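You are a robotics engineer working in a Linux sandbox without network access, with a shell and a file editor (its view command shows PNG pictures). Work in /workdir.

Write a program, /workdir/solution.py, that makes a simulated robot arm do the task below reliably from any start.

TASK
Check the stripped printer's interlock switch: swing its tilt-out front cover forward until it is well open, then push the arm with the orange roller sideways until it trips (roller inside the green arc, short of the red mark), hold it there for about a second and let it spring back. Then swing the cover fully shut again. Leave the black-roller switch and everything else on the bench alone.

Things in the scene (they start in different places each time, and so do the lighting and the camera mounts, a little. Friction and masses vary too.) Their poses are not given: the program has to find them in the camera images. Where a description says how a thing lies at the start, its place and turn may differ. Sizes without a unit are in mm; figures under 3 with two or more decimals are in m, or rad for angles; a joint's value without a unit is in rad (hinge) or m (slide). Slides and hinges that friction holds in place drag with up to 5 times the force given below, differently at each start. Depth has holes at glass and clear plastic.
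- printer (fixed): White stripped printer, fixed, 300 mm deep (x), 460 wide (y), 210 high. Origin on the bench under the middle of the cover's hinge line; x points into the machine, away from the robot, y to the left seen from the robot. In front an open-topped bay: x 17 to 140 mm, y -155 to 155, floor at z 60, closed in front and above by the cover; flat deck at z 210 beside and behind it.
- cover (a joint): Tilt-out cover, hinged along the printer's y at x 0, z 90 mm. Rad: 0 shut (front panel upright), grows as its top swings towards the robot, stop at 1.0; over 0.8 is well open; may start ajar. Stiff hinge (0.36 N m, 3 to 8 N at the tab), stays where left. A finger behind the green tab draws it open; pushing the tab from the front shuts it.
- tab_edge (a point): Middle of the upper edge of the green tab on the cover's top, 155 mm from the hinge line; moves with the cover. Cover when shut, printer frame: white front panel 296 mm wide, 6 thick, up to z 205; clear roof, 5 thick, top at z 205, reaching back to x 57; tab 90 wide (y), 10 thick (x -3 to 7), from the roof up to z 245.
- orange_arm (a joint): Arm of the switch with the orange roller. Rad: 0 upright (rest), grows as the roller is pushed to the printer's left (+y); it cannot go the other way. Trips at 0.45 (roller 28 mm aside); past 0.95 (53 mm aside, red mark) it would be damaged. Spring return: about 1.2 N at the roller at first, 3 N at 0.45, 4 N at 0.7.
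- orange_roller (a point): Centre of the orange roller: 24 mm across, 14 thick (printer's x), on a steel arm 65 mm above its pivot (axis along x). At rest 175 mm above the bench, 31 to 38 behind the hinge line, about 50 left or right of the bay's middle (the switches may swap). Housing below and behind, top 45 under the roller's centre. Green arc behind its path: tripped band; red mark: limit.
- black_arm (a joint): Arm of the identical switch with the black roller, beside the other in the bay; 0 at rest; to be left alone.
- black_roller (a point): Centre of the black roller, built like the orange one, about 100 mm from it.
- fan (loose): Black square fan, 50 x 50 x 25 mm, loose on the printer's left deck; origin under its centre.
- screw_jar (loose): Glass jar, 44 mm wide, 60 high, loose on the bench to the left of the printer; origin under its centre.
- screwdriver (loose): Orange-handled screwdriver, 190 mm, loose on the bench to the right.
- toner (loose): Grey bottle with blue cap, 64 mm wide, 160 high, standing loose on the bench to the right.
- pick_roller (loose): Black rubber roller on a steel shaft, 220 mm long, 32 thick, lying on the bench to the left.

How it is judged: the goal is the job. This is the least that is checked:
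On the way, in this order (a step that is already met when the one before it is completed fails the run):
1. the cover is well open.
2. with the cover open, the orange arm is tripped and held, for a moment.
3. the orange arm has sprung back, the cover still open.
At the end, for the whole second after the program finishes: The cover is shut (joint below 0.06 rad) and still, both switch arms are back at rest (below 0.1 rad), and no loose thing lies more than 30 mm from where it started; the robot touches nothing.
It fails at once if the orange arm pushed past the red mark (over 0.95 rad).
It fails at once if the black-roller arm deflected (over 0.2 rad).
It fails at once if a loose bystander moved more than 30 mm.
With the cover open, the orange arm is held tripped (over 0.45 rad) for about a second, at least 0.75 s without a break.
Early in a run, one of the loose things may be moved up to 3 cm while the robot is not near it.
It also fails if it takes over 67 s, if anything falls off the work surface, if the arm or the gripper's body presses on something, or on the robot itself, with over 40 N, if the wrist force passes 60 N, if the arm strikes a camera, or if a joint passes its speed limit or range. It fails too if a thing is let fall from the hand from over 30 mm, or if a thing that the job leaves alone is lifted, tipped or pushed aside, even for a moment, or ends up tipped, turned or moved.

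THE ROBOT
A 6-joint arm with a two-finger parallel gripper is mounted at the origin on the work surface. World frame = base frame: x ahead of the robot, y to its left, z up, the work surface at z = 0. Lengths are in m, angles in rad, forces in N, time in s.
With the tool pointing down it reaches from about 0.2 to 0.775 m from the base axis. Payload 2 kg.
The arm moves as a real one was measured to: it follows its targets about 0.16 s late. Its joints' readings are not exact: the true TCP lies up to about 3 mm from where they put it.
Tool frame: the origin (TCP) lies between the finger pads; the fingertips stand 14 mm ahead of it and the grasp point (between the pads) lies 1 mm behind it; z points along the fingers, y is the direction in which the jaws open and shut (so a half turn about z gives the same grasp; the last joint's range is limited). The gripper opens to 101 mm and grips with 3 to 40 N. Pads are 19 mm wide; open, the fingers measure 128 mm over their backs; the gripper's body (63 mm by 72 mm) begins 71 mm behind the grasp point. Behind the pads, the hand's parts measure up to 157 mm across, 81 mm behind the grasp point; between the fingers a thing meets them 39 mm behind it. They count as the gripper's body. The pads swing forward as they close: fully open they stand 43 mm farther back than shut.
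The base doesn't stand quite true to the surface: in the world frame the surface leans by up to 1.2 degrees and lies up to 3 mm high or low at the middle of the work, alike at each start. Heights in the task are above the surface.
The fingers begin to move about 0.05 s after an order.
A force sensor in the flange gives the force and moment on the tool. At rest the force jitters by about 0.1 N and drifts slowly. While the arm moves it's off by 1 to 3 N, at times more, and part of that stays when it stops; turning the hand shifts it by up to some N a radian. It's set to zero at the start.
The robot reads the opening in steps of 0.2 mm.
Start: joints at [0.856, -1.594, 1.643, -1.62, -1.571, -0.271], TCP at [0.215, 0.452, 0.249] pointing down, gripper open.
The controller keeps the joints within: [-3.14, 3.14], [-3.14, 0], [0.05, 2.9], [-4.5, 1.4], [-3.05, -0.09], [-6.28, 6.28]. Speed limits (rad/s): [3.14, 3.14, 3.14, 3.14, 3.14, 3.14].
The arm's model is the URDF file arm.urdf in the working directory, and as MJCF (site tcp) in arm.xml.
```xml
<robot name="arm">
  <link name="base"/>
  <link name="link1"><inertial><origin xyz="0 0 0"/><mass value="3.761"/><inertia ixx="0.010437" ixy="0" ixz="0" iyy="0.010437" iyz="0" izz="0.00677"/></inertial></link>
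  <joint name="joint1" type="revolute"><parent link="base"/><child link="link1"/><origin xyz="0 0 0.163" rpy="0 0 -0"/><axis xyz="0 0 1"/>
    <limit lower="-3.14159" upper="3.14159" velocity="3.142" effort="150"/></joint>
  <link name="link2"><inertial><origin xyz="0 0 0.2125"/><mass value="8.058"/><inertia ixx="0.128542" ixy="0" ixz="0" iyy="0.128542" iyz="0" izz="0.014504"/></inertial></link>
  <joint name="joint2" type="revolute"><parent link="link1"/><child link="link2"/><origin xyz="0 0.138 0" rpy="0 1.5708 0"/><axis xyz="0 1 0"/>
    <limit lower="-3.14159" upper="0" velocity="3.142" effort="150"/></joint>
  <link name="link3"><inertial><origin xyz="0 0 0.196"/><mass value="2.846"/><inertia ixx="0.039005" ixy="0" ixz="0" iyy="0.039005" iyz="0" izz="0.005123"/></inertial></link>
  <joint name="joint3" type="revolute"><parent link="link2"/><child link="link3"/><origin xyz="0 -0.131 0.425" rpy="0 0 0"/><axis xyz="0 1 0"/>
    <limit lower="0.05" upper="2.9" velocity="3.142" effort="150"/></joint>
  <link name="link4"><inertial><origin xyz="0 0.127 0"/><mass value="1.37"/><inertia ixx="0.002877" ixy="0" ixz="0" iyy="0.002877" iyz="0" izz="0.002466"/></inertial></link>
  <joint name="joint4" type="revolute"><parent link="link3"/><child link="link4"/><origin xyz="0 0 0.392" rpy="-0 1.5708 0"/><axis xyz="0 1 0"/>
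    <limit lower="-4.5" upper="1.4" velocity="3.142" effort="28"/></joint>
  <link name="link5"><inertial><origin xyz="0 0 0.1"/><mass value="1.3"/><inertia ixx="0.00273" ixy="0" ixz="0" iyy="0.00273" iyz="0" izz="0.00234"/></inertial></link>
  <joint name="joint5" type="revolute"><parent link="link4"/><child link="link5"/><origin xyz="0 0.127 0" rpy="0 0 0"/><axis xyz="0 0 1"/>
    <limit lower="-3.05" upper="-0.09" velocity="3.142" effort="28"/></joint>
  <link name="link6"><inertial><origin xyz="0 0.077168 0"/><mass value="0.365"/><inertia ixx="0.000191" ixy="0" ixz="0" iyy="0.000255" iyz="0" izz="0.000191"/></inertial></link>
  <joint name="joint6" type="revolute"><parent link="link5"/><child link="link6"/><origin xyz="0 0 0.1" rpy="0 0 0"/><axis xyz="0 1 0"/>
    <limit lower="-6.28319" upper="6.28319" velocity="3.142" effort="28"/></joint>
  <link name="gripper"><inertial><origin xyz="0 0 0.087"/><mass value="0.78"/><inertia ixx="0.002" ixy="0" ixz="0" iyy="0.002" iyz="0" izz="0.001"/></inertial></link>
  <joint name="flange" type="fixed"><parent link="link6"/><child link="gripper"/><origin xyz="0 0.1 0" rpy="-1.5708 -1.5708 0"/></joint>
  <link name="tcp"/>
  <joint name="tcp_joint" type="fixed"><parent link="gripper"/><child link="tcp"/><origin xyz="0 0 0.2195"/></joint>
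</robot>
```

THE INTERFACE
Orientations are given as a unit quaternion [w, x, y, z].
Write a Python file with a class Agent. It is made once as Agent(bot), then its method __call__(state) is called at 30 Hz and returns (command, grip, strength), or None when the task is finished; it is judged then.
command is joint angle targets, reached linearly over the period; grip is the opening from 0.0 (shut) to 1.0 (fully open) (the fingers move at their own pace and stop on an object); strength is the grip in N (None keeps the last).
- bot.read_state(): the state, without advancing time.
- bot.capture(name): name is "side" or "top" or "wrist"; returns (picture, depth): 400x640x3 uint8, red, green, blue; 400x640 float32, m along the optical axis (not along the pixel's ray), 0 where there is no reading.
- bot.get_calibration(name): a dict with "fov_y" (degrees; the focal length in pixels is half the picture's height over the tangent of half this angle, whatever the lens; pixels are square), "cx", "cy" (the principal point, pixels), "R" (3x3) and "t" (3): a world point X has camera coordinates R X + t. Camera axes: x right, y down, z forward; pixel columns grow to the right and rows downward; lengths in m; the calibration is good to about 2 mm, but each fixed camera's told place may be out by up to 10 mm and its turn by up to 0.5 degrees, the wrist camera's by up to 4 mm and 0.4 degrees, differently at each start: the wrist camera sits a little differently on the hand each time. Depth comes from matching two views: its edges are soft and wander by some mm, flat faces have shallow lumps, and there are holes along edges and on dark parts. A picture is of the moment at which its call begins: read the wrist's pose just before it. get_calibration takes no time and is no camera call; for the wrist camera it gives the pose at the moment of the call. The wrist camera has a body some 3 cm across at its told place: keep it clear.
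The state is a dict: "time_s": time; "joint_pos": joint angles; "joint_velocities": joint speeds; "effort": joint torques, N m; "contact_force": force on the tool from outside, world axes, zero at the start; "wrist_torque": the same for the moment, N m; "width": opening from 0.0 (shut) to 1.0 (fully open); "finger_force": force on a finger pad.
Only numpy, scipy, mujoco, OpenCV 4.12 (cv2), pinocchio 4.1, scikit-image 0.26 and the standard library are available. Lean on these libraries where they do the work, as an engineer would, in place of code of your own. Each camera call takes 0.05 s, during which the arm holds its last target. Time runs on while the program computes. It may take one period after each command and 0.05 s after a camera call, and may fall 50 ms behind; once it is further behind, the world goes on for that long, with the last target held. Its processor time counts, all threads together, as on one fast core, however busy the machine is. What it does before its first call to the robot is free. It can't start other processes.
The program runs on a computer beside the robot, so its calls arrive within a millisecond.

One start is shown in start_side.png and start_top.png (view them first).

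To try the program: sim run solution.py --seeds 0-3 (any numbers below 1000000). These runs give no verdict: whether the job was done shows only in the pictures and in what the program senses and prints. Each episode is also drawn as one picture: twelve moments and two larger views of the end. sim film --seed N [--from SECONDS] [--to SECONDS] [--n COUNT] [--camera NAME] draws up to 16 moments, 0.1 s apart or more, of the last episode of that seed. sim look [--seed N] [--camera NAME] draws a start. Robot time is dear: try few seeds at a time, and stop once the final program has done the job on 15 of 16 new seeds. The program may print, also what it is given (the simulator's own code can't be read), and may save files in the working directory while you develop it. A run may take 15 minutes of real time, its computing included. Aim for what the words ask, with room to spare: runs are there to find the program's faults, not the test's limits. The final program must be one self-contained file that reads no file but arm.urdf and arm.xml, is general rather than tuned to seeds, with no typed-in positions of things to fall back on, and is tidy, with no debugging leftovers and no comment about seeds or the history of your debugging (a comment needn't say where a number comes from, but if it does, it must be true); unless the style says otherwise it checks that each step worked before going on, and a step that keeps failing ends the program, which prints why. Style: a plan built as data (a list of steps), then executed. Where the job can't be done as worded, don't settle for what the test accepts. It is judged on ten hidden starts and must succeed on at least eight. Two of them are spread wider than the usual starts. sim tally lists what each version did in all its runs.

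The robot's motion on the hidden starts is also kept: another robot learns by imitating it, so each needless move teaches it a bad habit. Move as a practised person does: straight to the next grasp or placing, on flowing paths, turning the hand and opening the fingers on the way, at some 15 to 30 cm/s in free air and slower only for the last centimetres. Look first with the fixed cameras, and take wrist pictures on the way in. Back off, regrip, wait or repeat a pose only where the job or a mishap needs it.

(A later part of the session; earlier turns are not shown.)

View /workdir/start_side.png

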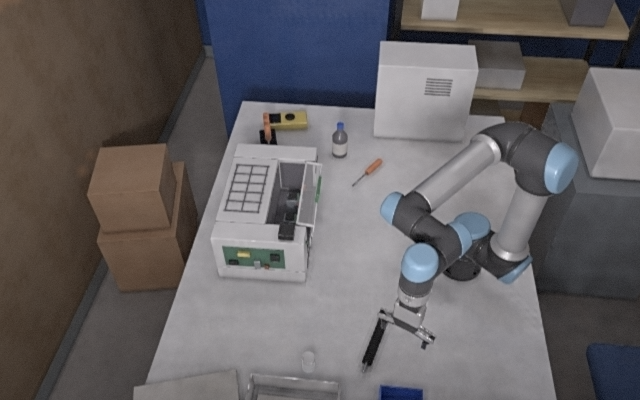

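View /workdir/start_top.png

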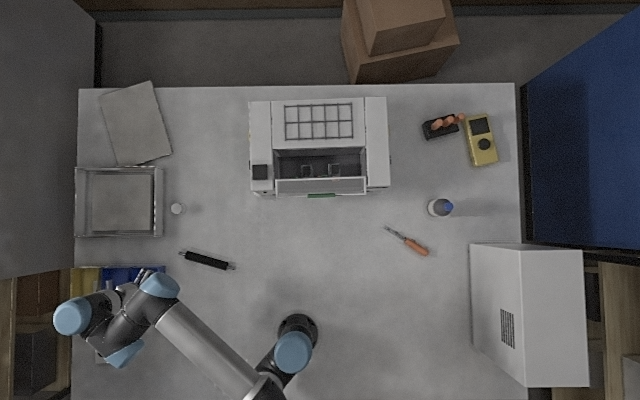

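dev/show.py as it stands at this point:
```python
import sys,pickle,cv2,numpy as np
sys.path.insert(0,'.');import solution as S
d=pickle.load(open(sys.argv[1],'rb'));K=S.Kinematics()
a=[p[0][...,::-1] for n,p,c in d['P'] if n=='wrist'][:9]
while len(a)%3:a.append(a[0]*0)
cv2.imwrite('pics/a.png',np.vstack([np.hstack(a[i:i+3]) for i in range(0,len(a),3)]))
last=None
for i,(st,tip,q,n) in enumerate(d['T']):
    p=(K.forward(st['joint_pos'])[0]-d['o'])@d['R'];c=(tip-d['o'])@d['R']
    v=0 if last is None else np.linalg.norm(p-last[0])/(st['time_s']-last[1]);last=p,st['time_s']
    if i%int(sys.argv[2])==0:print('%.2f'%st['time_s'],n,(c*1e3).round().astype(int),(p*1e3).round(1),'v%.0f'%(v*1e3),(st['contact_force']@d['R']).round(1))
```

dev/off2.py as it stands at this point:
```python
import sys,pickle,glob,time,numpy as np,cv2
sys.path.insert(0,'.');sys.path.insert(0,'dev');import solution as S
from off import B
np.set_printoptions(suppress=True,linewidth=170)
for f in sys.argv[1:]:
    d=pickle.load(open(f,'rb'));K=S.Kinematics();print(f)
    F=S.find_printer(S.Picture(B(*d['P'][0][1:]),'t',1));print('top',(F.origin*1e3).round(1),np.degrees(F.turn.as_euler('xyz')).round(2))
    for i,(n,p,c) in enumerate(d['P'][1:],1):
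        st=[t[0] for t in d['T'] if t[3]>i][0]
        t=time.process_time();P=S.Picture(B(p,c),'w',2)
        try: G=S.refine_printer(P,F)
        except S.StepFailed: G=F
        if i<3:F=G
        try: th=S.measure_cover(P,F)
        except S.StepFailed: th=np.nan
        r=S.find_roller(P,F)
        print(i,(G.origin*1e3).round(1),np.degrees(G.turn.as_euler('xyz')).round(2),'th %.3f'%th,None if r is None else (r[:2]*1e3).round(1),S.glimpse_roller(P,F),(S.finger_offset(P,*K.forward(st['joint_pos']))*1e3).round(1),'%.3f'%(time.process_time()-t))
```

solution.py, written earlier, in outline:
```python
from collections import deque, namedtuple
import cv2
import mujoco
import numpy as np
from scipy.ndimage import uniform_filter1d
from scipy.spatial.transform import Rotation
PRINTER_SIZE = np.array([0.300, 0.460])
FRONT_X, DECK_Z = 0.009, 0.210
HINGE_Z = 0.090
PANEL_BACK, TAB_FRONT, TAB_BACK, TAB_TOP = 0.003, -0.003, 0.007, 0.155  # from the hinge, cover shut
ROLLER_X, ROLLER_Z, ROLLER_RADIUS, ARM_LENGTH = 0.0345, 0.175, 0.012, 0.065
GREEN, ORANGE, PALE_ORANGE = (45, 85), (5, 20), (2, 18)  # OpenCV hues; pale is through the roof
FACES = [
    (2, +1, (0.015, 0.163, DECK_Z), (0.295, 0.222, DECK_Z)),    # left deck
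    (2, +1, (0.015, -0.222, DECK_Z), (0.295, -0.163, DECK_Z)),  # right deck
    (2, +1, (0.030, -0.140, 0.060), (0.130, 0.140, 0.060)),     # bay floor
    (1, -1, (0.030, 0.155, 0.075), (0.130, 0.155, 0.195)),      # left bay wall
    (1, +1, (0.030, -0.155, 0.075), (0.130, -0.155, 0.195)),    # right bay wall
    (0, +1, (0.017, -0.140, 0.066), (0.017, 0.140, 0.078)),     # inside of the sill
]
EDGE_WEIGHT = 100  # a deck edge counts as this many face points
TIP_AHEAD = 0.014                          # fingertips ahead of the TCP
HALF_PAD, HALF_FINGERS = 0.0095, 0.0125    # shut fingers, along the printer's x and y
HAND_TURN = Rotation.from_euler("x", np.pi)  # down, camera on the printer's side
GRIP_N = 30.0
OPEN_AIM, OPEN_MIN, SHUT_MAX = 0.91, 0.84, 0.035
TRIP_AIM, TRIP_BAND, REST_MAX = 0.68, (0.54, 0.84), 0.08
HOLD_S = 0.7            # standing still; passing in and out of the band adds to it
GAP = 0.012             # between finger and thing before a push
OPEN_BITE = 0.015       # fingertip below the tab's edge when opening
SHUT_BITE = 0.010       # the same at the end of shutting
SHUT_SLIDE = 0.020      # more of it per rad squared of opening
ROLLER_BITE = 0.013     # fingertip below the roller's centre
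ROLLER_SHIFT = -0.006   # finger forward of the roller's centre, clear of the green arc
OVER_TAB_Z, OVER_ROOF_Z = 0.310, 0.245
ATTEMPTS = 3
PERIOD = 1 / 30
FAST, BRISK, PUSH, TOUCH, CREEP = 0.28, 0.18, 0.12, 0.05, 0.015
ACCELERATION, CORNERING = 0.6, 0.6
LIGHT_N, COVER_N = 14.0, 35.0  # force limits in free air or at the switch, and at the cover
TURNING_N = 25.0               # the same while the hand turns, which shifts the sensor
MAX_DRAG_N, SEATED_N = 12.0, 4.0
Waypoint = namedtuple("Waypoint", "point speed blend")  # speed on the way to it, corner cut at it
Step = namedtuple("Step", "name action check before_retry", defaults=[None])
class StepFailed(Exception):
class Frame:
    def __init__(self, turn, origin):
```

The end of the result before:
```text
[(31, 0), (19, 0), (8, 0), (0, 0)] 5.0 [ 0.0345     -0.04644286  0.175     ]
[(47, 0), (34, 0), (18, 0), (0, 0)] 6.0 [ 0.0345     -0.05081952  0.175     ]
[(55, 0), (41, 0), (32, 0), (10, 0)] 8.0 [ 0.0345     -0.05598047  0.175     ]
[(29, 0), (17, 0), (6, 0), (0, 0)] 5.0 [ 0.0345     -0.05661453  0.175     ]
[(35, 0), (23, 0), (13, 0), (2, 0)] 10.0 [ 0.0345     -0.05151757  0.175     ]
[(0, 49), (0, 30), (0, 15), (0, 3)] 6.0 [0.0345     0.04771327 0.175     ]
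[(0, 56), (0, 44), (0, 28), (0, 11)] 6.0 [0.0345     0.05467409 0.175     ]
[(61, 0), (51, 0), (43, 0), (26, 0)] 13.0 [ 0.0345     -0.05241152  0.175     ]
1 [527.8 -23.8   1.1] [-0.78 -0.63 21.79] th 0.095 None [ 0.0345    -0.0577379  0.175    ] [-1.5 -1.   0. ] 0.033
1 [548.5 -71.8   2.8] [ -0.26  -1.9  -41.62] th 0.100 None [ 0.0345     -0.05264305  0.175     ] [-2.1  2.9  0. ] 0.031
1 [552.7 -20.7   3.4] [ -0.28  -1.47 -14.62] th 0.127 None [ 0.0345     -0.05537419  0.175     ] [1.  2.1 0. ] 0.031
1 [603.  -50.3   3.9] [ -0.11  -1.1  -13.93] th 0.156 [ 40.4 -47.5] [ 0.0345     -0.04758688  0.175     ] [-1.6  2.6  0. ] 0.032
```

```bash
cd /workdir; rm data/r_*; cat solution.py dev/tail.py > dev/run.py; sim run dev/run.py --seeds 4-9 | grep -v drawn
cat > dev/sum.py <<'E'
import sys,pickle,glob,cv2,numpy as np
sys.path.insert(0,'.');import solution as S
K=S.Kinematics();rows=[]
for f in sys.argv[1:]:
    d=pickle.load(open(f,'rb'));T=d['T']
    F=np.array([t[0]['contact_force'] for t in T]);n=np.array([t[3] for t in T]);tt=np.array([t[0]['time_s'] for t in T])
    z=F[np.argmax(n==2)-7:np.argmax(n==2)+1].mean(0);L=np.linalg.norm(F-z,axis=1)
    print(f,'drift %.0f'%np.linalg.norm(F[n==1],axis=1).max(),[round(L[n==k].max(),1) for k in range(2,n.max()) if (n==k).any()],'gaps',np.sort(np.diff(tt))[-3:].round(3),'q3min %.2f'%min(t[2][2] for t in T))
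    w=[p[0][...,::-1] for m,p,c in d['P'] if m=='wrist']
    rows.append(np.hstack([cv2.resize(w[i],(480,300)) for i in (0,1,3,-1)]))
cv2.imwrite('pics/a.png',np.vstack(rows))
E
python dev/sum.py data/r_*
```

View /workdir/pics/a.png

```text
seed 4: ran (15.52 s)
  peaks (forces smoothed over 0.04 s; joint_speed as a share of its limit): {'wrist_N': 17.33, 'joint_speed': 0.2}
  printed:
      0.0 s  find the printer: at [0.606 0.011] m, turned -0.22 rad
      2.5 s  reach over the tab: cover at 0.11 rad
      5.6 s  open the cover: cover at 0.93 rad, roller at [ 0.038 -0.049] m
      7.5 s  trip the orange arm: arm at 0.67 rad
      8.1 s  hold it tripped: arm at 0.69 rad
      9.0 s  let it spring back: arm at -0.01 rad
     14.2 s  shut the cover: cover at -0.001 rad
    Done.
    /workdir/data/r_622_0.pkl
seed 5: ran (15.42 s)
  peaks (forces smoothed over 0.04 s; joint_speed as a share of its limit): {'wrist_N': 24.61, 'joint_speed': 0.21}
  printed:
      0.0 s  find the printer: at [ 0.54  -0.002] m, turned 0.07 rad
      2.3 s  reach over the tab: cover at 0.05 rad
      5.5 s  open the cover: cover at 0.89 rad, roller at [0.033 0.052] m
      7.4 s  trip the orange arm: arm at 0.67 rad
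      7.9 s  hold it tripped: arm at 0.68 rad
      8.8 s  let it spring back: arm at 0.01 rad
     14.1 s  shut the cover: cover at -0.012 rad
    Done.
    /workdir/data/r_556_-10.pkl
seed 6: ran (15.48 s)
  peaks (forces smoothed over 0.04 s; joint_speed as a share of its limit): {'wrist_N': 15.62, 'joint_speed': 0.23}
  printed:
      0.0 s  find the printer: at [ 0.486 -0.116] m, turned 0.05 rad
      2.6 s  reach over the tab: cover at 0.04 rad
      5.7 s  open the cover: cover at 0.88 rad, roller at [0.039 0.053] m
      7.7 s  trip the orange arm: arm at 0.67 rad
      8.2 s  hold it tripped: arm at 0.68 rad
      9.1 s  let it spring back: arm at -0.00 rad
     14.1 s  shut the cover: cover at -0.008 rad
    Done.
    /workdir/data/r_493_-118.pkl
seed 7: ran (15.45 s)
  peaks (forces smoothed over 0.04 s; joint_speed as a share of its limit): {'wrist_N': 17.84, 'joint_speed': 0.22}
  printed:
      0.0 s  find the printer: at [0.613 0.094] m, turned 0.01 rad
      2.3 s  reach over the tab: cover at -0.01 rad
      5.6 s  open the cover: cover at 0.90 rad, roller at [ 0.037 -0.048] m
      7.5 s  trip the orange arm: arm at 0.68 rad
      8.0 s  hold it tripped: arm at 0.69 rad
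      8.9 s  let it spring back: arm at -0.01 rad
     14.1 s  shut the cover: cover at -0.005 rad
    Done.
    /workdir/data/r_622_86.pkl
seed 8: ran (15.02 s)
  peaks (forces smoothed over 0.04 s; joint_speed as a share of its limit): {'wrist_N': 26.23, 'joint_speed': 0.23}
  printed:
      0.0 s  find the printer: at [0.576 0.175] m, turned 0.07 rad
      2.0 s  reach over the tab: cover at 0.12 rad
      5.1 s  open the cover: cover at 0.87 rad, roller at [0.039 0.051] m
      7.0 s  trip the orange arm: arm at 0.68 rad
      7.6 s  hold it tripped: arm at 0.69 rad
      8.5 s  let it spring back: arm at 0.02 rad
     13.7 s  shut the cover: cover at -0.013 rad
    Done.
    /workdir/data/r_586_171.pkl
seed 9: ran (15.42 s)
  peaks (forces smoothed over 0.04 s; joint_speed as a share of its limit): {'wrist_N': 14.73, 'joint_speed': 0.24}
  printed:
      0.0 s  find the printer: at [ 0.619 -0.038] m, turned 0.13 rad
      2.6 s  reach over the tab: cover at 0.17 rad
      5.7 s  open the cover: cover at 0.88 rad, roller at [0.037 0.056] m
      7.6 s  trip the orange arm: arm at 0.68 rad
      8.1 s  hold it tripped: arm at 0.69 rad
      9.1 s  let it spring back: arm at 0.01 rad
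     14.1 s  shut the cover: cover at -0.010 rad
    Done.
    /workdir/data/r_621_-52.pkl
6 run
data/r_493_-118.pkl drift 6 [np.float64(6.7), np.float64(4.6), np.float64(4.7), np.float64(4.6), np.float64(16.8)] gaps [0.083 0.083 0.083] q3min 1.35
data/r_556_-10.pkl drift 4 [np.float64(11.2), np.float64(4.6), np.float64(4.4), np.float64(4.2), np.float64(25.8)] gaps [0.083 0.083 0.083] q3min 1.26
data/r_586_171.pkl drift 7 [np.float64(9.9), np.float64(3.7), np.float64(3.9), np.float64(3.8), np.float64(27.3)] gaps [0.083 0.083 0.083] q3min 1.03
data/r_621_-52.pkl drift 4 [np.float64(6.4), np.float64(4.4), np.float64(4.7), np.float64(4.5), np.float64(16.8)] gaps [0.083 0.083 0.083] q3min 0.98
data/r_622_0.pkl drift 6 [np.float64(9.9), np.float64(4.3), np.float64(4.1), np.float64(3.9), np.float64(18.5)] gaps [0.083 0.083 0.083] q3min 1.05
data/r_622_86.pkl drift 4 [np.float64(9.8), np.float64(4.6), np.float64(5.0), np.float64(4.9), np.float64(19.3)] gaps [0.083 0.083 0.083] q3min 0.97
```

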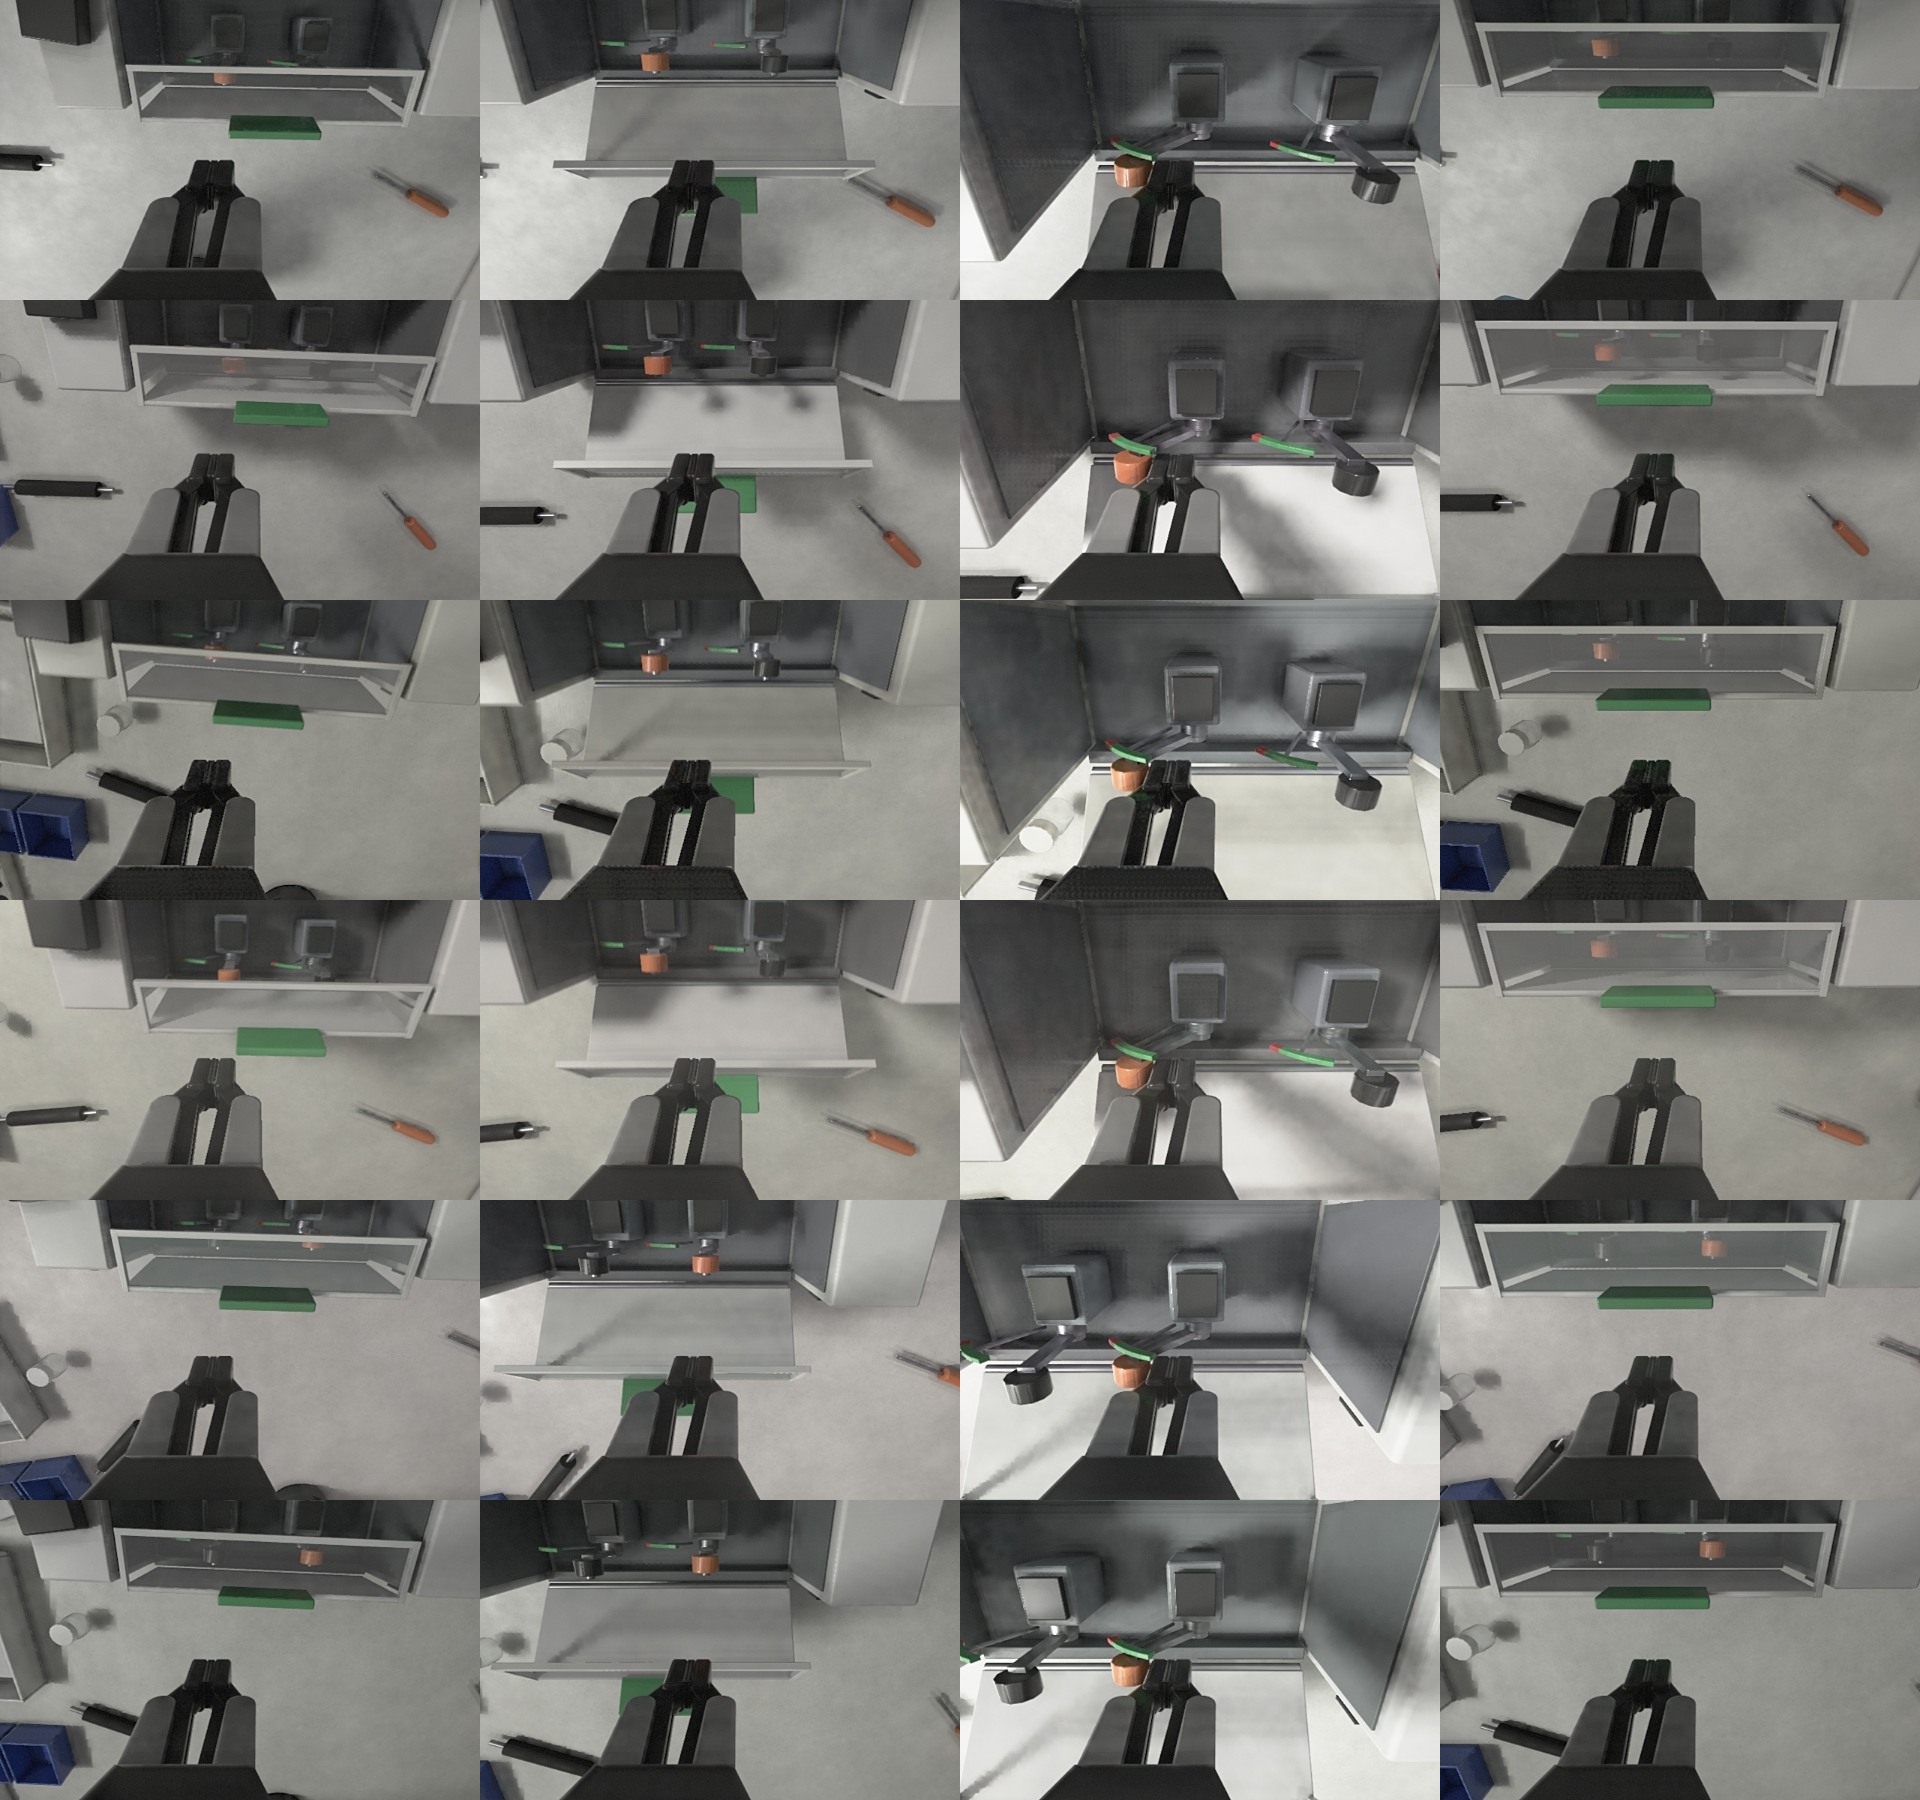

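```bash
cd /workdir; for f in data/r_586_171.pkl data/r_556_-10.pkl; do python dev/show.py $f 1 | awk '$1>10.7 && $1<13.6' | awk 'NR%3==0 || $1>12.5'; echo; done; python dev/off2.py data/r_* | grep -E '^(1|2|5)' | cut -c1-60
```

```text
10.80 6 [-121    0  175] [-129.3    1.   163.1] v55 [-2.5  6.8 -0.4]
10.90 6 [-114    0  184] [-126.3    1.1  168.1] v74 [-8.4  6.1 -6. ]
11.00 6 [-106    0  193] [-120.3    1.1  176. ] v107 [-8.2  7.2 -5.1]
11.10 6 [-97   0 201] [-112.9    1.1  184.7] v117 [-7.9  6.6 -5.9]
11.20 6 [-88   0 208] [-104.7    1.1  193.3] v120 [-8.3  6.9 -5. ]
11.30 6 [-78   0 215] [-95.9   1.1 201.3] v119 [-7.6  6.6 -4.7]
11.40 6 [-67   0 221] [-86.5   1.1 208.6] v120 [-7.7  6.3 -5.4]
11.50 6 [-56   0 226] [-76.5   1.1 215.2] v120 [-7.7  6.3 -5.2]
11.60 6 [-45   0 230] [-65.9   1.1 220.8] v119 [-7.8  6.9 -4.7]
11.70 6 [-33   0 233] [-54.9   1.1 225.6] v120 [-8.5  6.4 -4.8]
11.80 6 [-23   0 234] [-43.6   1.1 229.2] v120 [-8.4  6.2 -4.9]
11.90 6 [-19   0 235] [-32.5   1.1 231.8] v107 [-8.5  6.9 -5.1]
12.00 6 [-17   0 235] [-24.4   1.2 233. ] v68 [-8.2  7.3 -5.3]
12.10 6 [-15   0 235] [-20.2   1.2 233.6] v33 [-8.8  7.1 -5.5]
12.20 6 [-14   0 235] [-17.8   1.2 233.8] v21 [-8.8  7.2 -5.6]
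12.30 6 [-12   0 235] [-16.1   1.2 233.9] v16 [-8.9  7.2 -5.5]
12.40 6 [-11   0 235] [-14.5   1.2 234. ] v16 [-8.3  6.8 -5.5]
12.50 6 [ -9   0 235] [-13.    1.2 234. ] v15 [-8.5  6.9 -5.2]
12.53 6 [ -9   0 235] [-12.5   1.2 234. ] v15 [-8.7  6.8 -5.6]
12.57 6 [ -8   0 235] [-12.    1.2 234. ] v16 [-8.7  6.9 -5.3]
12.60 6 [ -8   0 235] [-11.5   1.2 234.1] v15 [-9.   6.8 -5.4]
12.63 6 [ -7   0 235] [-11.    1.2 234. ] v15 [-9.1  7.3 -5.3]
12.67 6 [ -7   0 235] [-10.5   1.2 234. ] v15 [-8.9  7.  -5. ]
12.70 6 [ -7   0 235] [-10.    1.2 234.1] v15 [-10.5   7.   -4.2]
12.73 6 [ -7   0 235] [ -9.9   1.2 234. ] v5 [-16.4   6.5  -0.8]
12.77 6 [ -6   0 235] [ -9.8   1.2 234. ] v3 [-20.2   6.3   0.6]
12.80 6 [ -6   0 235] [ -9.7   1.2 234. ] v3 [-23.3   5.8   2. ]
12.83 6 [ -7   0 235] [ -9.6   1.2 234. ] v3 [-25.9   5.8   3.1]
12.87 6 [ -8   0 235] [ -9.5   1.2 234.1] v3 [-28.1   5.3   3.9]
12.90 6 [ -9   0 236] [ -9.4   1.2 234. ] v1 [-29.1   5.6   4.3]
12.93 6 [-11   0 236] [ -9.5   1.2 234.1] v1 [-27.8   5.7   2.8]
12.97 6 [-14   0 237] [ -9.6   1.2 234.2] v4 [-23.6   5.7  -0.4]
13.00 6 [-18   0 239] [ -9.8   1.2 234.2] v7 [-15.    6.3  -6.8]
13.03 6 [-21   0 241] [-10.2   1.3 234.3] v13 [-5.6  7.1 -5.2]
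13.07 6 [-23   0 243] [-10.7   1.2 235.2] v31 [-1.2  6.1 -0.5]
13.10 6 [-25   0 246] [-12.1   1.1 236.3] v55 [-1.6  6.7 -0.6]
13.13 6 [-27   0 249] [-14.3   1.1 237.5] v75 [-1.7  6.5 -0.9]
13.17 6 [-28   0 253] [-16.8   1.  239. ] v85 [-1.7  6.5 -1. ]
13.20 6 [-28   0 258] [-19.1   1.  240.9] v91 [-2.4  6.8 -1.4]
13.23 6 [-29   0 263] [-21.2   1.  243.2] v95 [-2.5  6.1 -1.4]
13.27 6 [-29   0 268] [-23.1   1.1 246. ] v100 [-2.1  6.5 -1.1]
13.30 6 [-30   0 273] [-24.7   1.1 249.3] v109 [-1.9  7.1 -0.3]
13.33 6 [-30   0 276] [-25.9   1.1 253.1] v122 [-1.9  6.9 -1.1]
13.37 6 [-31   0 279] [-26.8   1.  257.3] v129 [-2.8  6.4 -0.3]
13.40 6 [-31   0 282] [-27.6   1.  261.7] v133 [-2.8  6.6 -0.5]
13.43 6 [-31   0 284] [-28.3   1.  265.9] v129 [-2.4  6.4  0.4]
13.47 6 [-31   0 284] [-28.9   1.  269.9] v120 [-2.8  6.4  0.2]
13.50 6 [-31   0 285] [-29.3   1.  273.4] v108 [-2.2  6.   0.1]
13.53 6 [-31   0 285] [-29.7   1.  276.5] v92 [-1.8  5.6  0.3]
13.57 6 [-31   0 285] [-30.1   1.  278.9] v75 [-2.3  6.4  0.2]

10.80 6 [-138    0  151] [-147.1    3.1  154.3] v72 [ 3.1 -0.8 -0.3]
10.90 6 [-135    0  154] [-144.7    3.1  151.3] v32 [ 2.5 -1.1 -0.2]
11.00 6 [-132    0  159] [-141.3    3.   152.5] v41 [ 3.2 -1.  -0.5]
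11.10 6 [-129    0  164] [-138.2    3.   155.6] v45 [ 3.4 -0.8 -0.5]
11.20 6 [-123    0  173] [-135.4    3.1  159.8] v50 [-1.7 -1.5 -5.9]
11.30 6 [-115    0  182] [-131.7    3.2  165.7] v87 [-2.3 -0.5 -6. ]
11.40 6 [-107    0  191] [-125.6    3.2  174.1] v110 [-2.3 -0.6 -5.9]
11.50 6 [-99   0 199] [-118.3    3.1  183. ] v117 [-2.6 -0.8 -5.8]
11.60 6 [-90   0 207] [-110.2    3.1  191.7] v119 [-2.2 -0.2 -5.1]
11.70 6 [-80   0 214] [-101.5    3.1  199.9] v120 [-2.  -0.6 -4.9]
11.80 6 [-69   0 220] [-92.2   3.1 207.4] v119 [-2.9 -1.4 -5.3]
11.90 6 [-59   0 225] [-82.3   3.1 214.1] v121 [-2.1 -1.5 -5.5]
12.00 6 [-47   0 229] [-71.9   3.1 219.9] v120 [-2.  -1.2 -5.5]
12.10 6 [-36   0 232] [-61.    3.1 224.8] v120 [-2.  -0.5 -5.4]
12.20 6 [-25   0 234] [-49.7   3.1 228.7] v120 [-2.2 -0.8 -5.1]
12.30 6 [-19   0 235] [-38.4   3.1 231.4] v112 [-3.2 -0.1 -6. ]
12.40 6 [-17   0 235] [-29.5   3.1 232.9] v76 [-2.  -1.1 -5.7]
12.50 6 [-16   0 235] [-24.7   3.1 233.5] v38 [-2.7 -0.9 -6.4]
12.53 6 [-15   0 235] [-23.7   3.1 233.6] v31 [-3.1 -1.3 -6.3]
12.57 6 [-15   0 235] [-22.8   3.1 233.8] v26 [-3.3 -1.1 -6.3]
12.60 6 [-14   0 235] [-22.1   3.1 233.8] v22 [-3.1 -1.1 -5.9]
12.63 6 [-14   0 235] [-21.4   3.2 233.9] v20 [-3.3 -1.3 -5.9]
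12.67 6 [-13   0 235] [-20.8   3.2 233.9] v19 [-3.4 -1.7 -6.1]
12.70 6 [-13   0 235] [-20.3   3.1 233.9] v17 [-3.3 -1.1 -6.1]
12.73 6 [-12   0 235] [-19.7   3.1 234. ] v16 [-3.5 -0.9 -6.2]
12.77 6 [-12   0 235] [-19.2   3.1 233.9] v15 [-3.6 -1.2 -5.7]
12.80 6 [-11   0 235] [-18.7   3.1 234. ] v16 [-3.3 -1.1 -5.7]
12.83 6 [-11   0 235] [-18.2   3.1 234. ] v15 [-3.4 -0.9 -5.9]
12.87 6 [-10   0 235] [-17.7   3.1 234. ] v15 [-3.3 -0.8 -5.9]
12.90 6 [-10   0 235] [-17.2   3.1 234. ] v15 [-3.6 -0.8 -6.1]
12.93 6 [ -9   0 235] [-16.7   3.2 234. ] v15 [-3.3 -1.1 -6. ]
12.97 6 [ -9   0 235] [-16.2   3.2 234. ] v15 [-3.4 -1.  -5.8]
13.00 6 [ -8   0 235] [-15.7   3.2 234. ] v15 [-3.6 -1.1 -5.9]
13.03 6 [ -8   0 235] [-15.2   3.2 234. ] v15 [-3.6 -1.2 -5.9]
13.07 6 [ -7   0 235] [-14.7   3.1 234.1] v15 [-3.6 -1.  -5.6]
13.10 6 [ -7   0 235] [-14.2   3.2 234.1] v15 [-3.9 -0.5 -5.9]
13.13 6 [ -7   0 235] [-13.7   3.1 234.1] v15 [-6.5 -1.  -5.4]
13.17 6 [ -7   0 235] [-13.5   3.1 234.1] v5 [-11.7  -0.6  -1.2]
13.20 6 [ -6   0 235] [-13.4   3.2 234. ] v3 [-15.   -0.5   0.1]
13.23 6 [ -7   0 235] [-13.3   3.1 234. ] v3 [-18.5  -0.5   1.7]
13.27 6 [ -8   0 235] [-13.3   3.1 234.1] v3 [-21.   -0.5   2.9]
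13.30 6 [ -9   0 236] [-13.2   3.1 234.1] v1 [-22.4  -0.5   3.7]
13.33 6 [-11   0 236] [-13.2   3.1 234.1] v1 [-21.2  -0.7   2.5]
13.37 6 [-14   0 237] [-13.3   3.1 234.1] v4 [-16.9  -1.   -1.3]
13.40 6 [-18   0 239] [-13.5   3.1 234.2] v7 [-8.7 -1.5 -8.2]
13.43 6 [-21   0 241] [-13.9   3.1 234.4] v13 [-0.3 -1.5 -4.7]
13.47 6 [-23   0 243] [-14.5   3.1 235.3] v31 [ 4.  -1.4  0. ]
13.50 6 [-25   0 246] [-16.    3.  236.4] v56 [ 3.7 -1.1 -0.3]
13.53 6 [-27   0 249] [-18.2   3.  237.6] v75 [ 3.4 -1.1 -0.6]
13.57 6 [-28   0 253] [-20.6   3.  239. ] v85 [ 2.9 -1.   0.2]

1 [ 494.6 -114.5    4.3] [-0.51 -1.35  2.83] th 0.044 None [
2 [ 493.9 -118.8    4.6] [-0.46 -1.09  3.02] th 0.876 [38.6 
5 [ 493.9 -118.8    4.6] [-0.46 -1.09  3.02] th 0.863 [39.7 
1 [558.4  -4.    0.7] [-0.85 -2.26  4.03] th 0.045 None [0.0
2 [556.9 -10.5   1.2] [-0.68 -1.7   4.22] th 0.894 [32.8 51.
5 [556.9 -10.5   1.2] [-0.68 -1.7   4.22] th 0.887 [34.2 52.
1 [586.5 176.3   2.6] [-0.91 -1.33  3.63] th 0.123 [43.2 46.
2 [586.4 171.5   2.3] [-0.94 -1.38  3.71] th 0.867 [38.9 51.
5 [586.4 171.5   2.3] [-0.94 -1.38  3.71] th 0.857 [39.2 52.
1 [621.9 -48.6   4.8] [-0.82 -1.32  7.66] th 0.170 [38.6 52.
2 [621.9 -52.9   4.5] [-0.8  -1.4   7.68] th 0.877 [37.1 56.
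5 [621.9 -52.9   4.5] [-0.8  -1.4   7.68] th 0.870 [37.4 56.
1 [624.4   1.4  -1.6] [ -0.48  -1.56 -11.89] th 0.108 None [
2 [622.1  -0.3  -0.5] [ -0.18  -0.7  -12.19] th 0.930 [ 37.6
5 [623.1   4.3   0.6] [ -0.13  -0.53 -12.07] th 0.920 [ 38.5
1 [626.5  91.2   3. ] [-0.71 -1.82  0.13] th -0.011 None [ 0
2 [622.9  87.    4.5] [-0.32 -0.57  0.1 ] th 0.902 [ 37.1 -4
5 [623.6  93.4   5.1] [-0.27 -0.36  0.14] th 0.893 [ 38.6 -4
```

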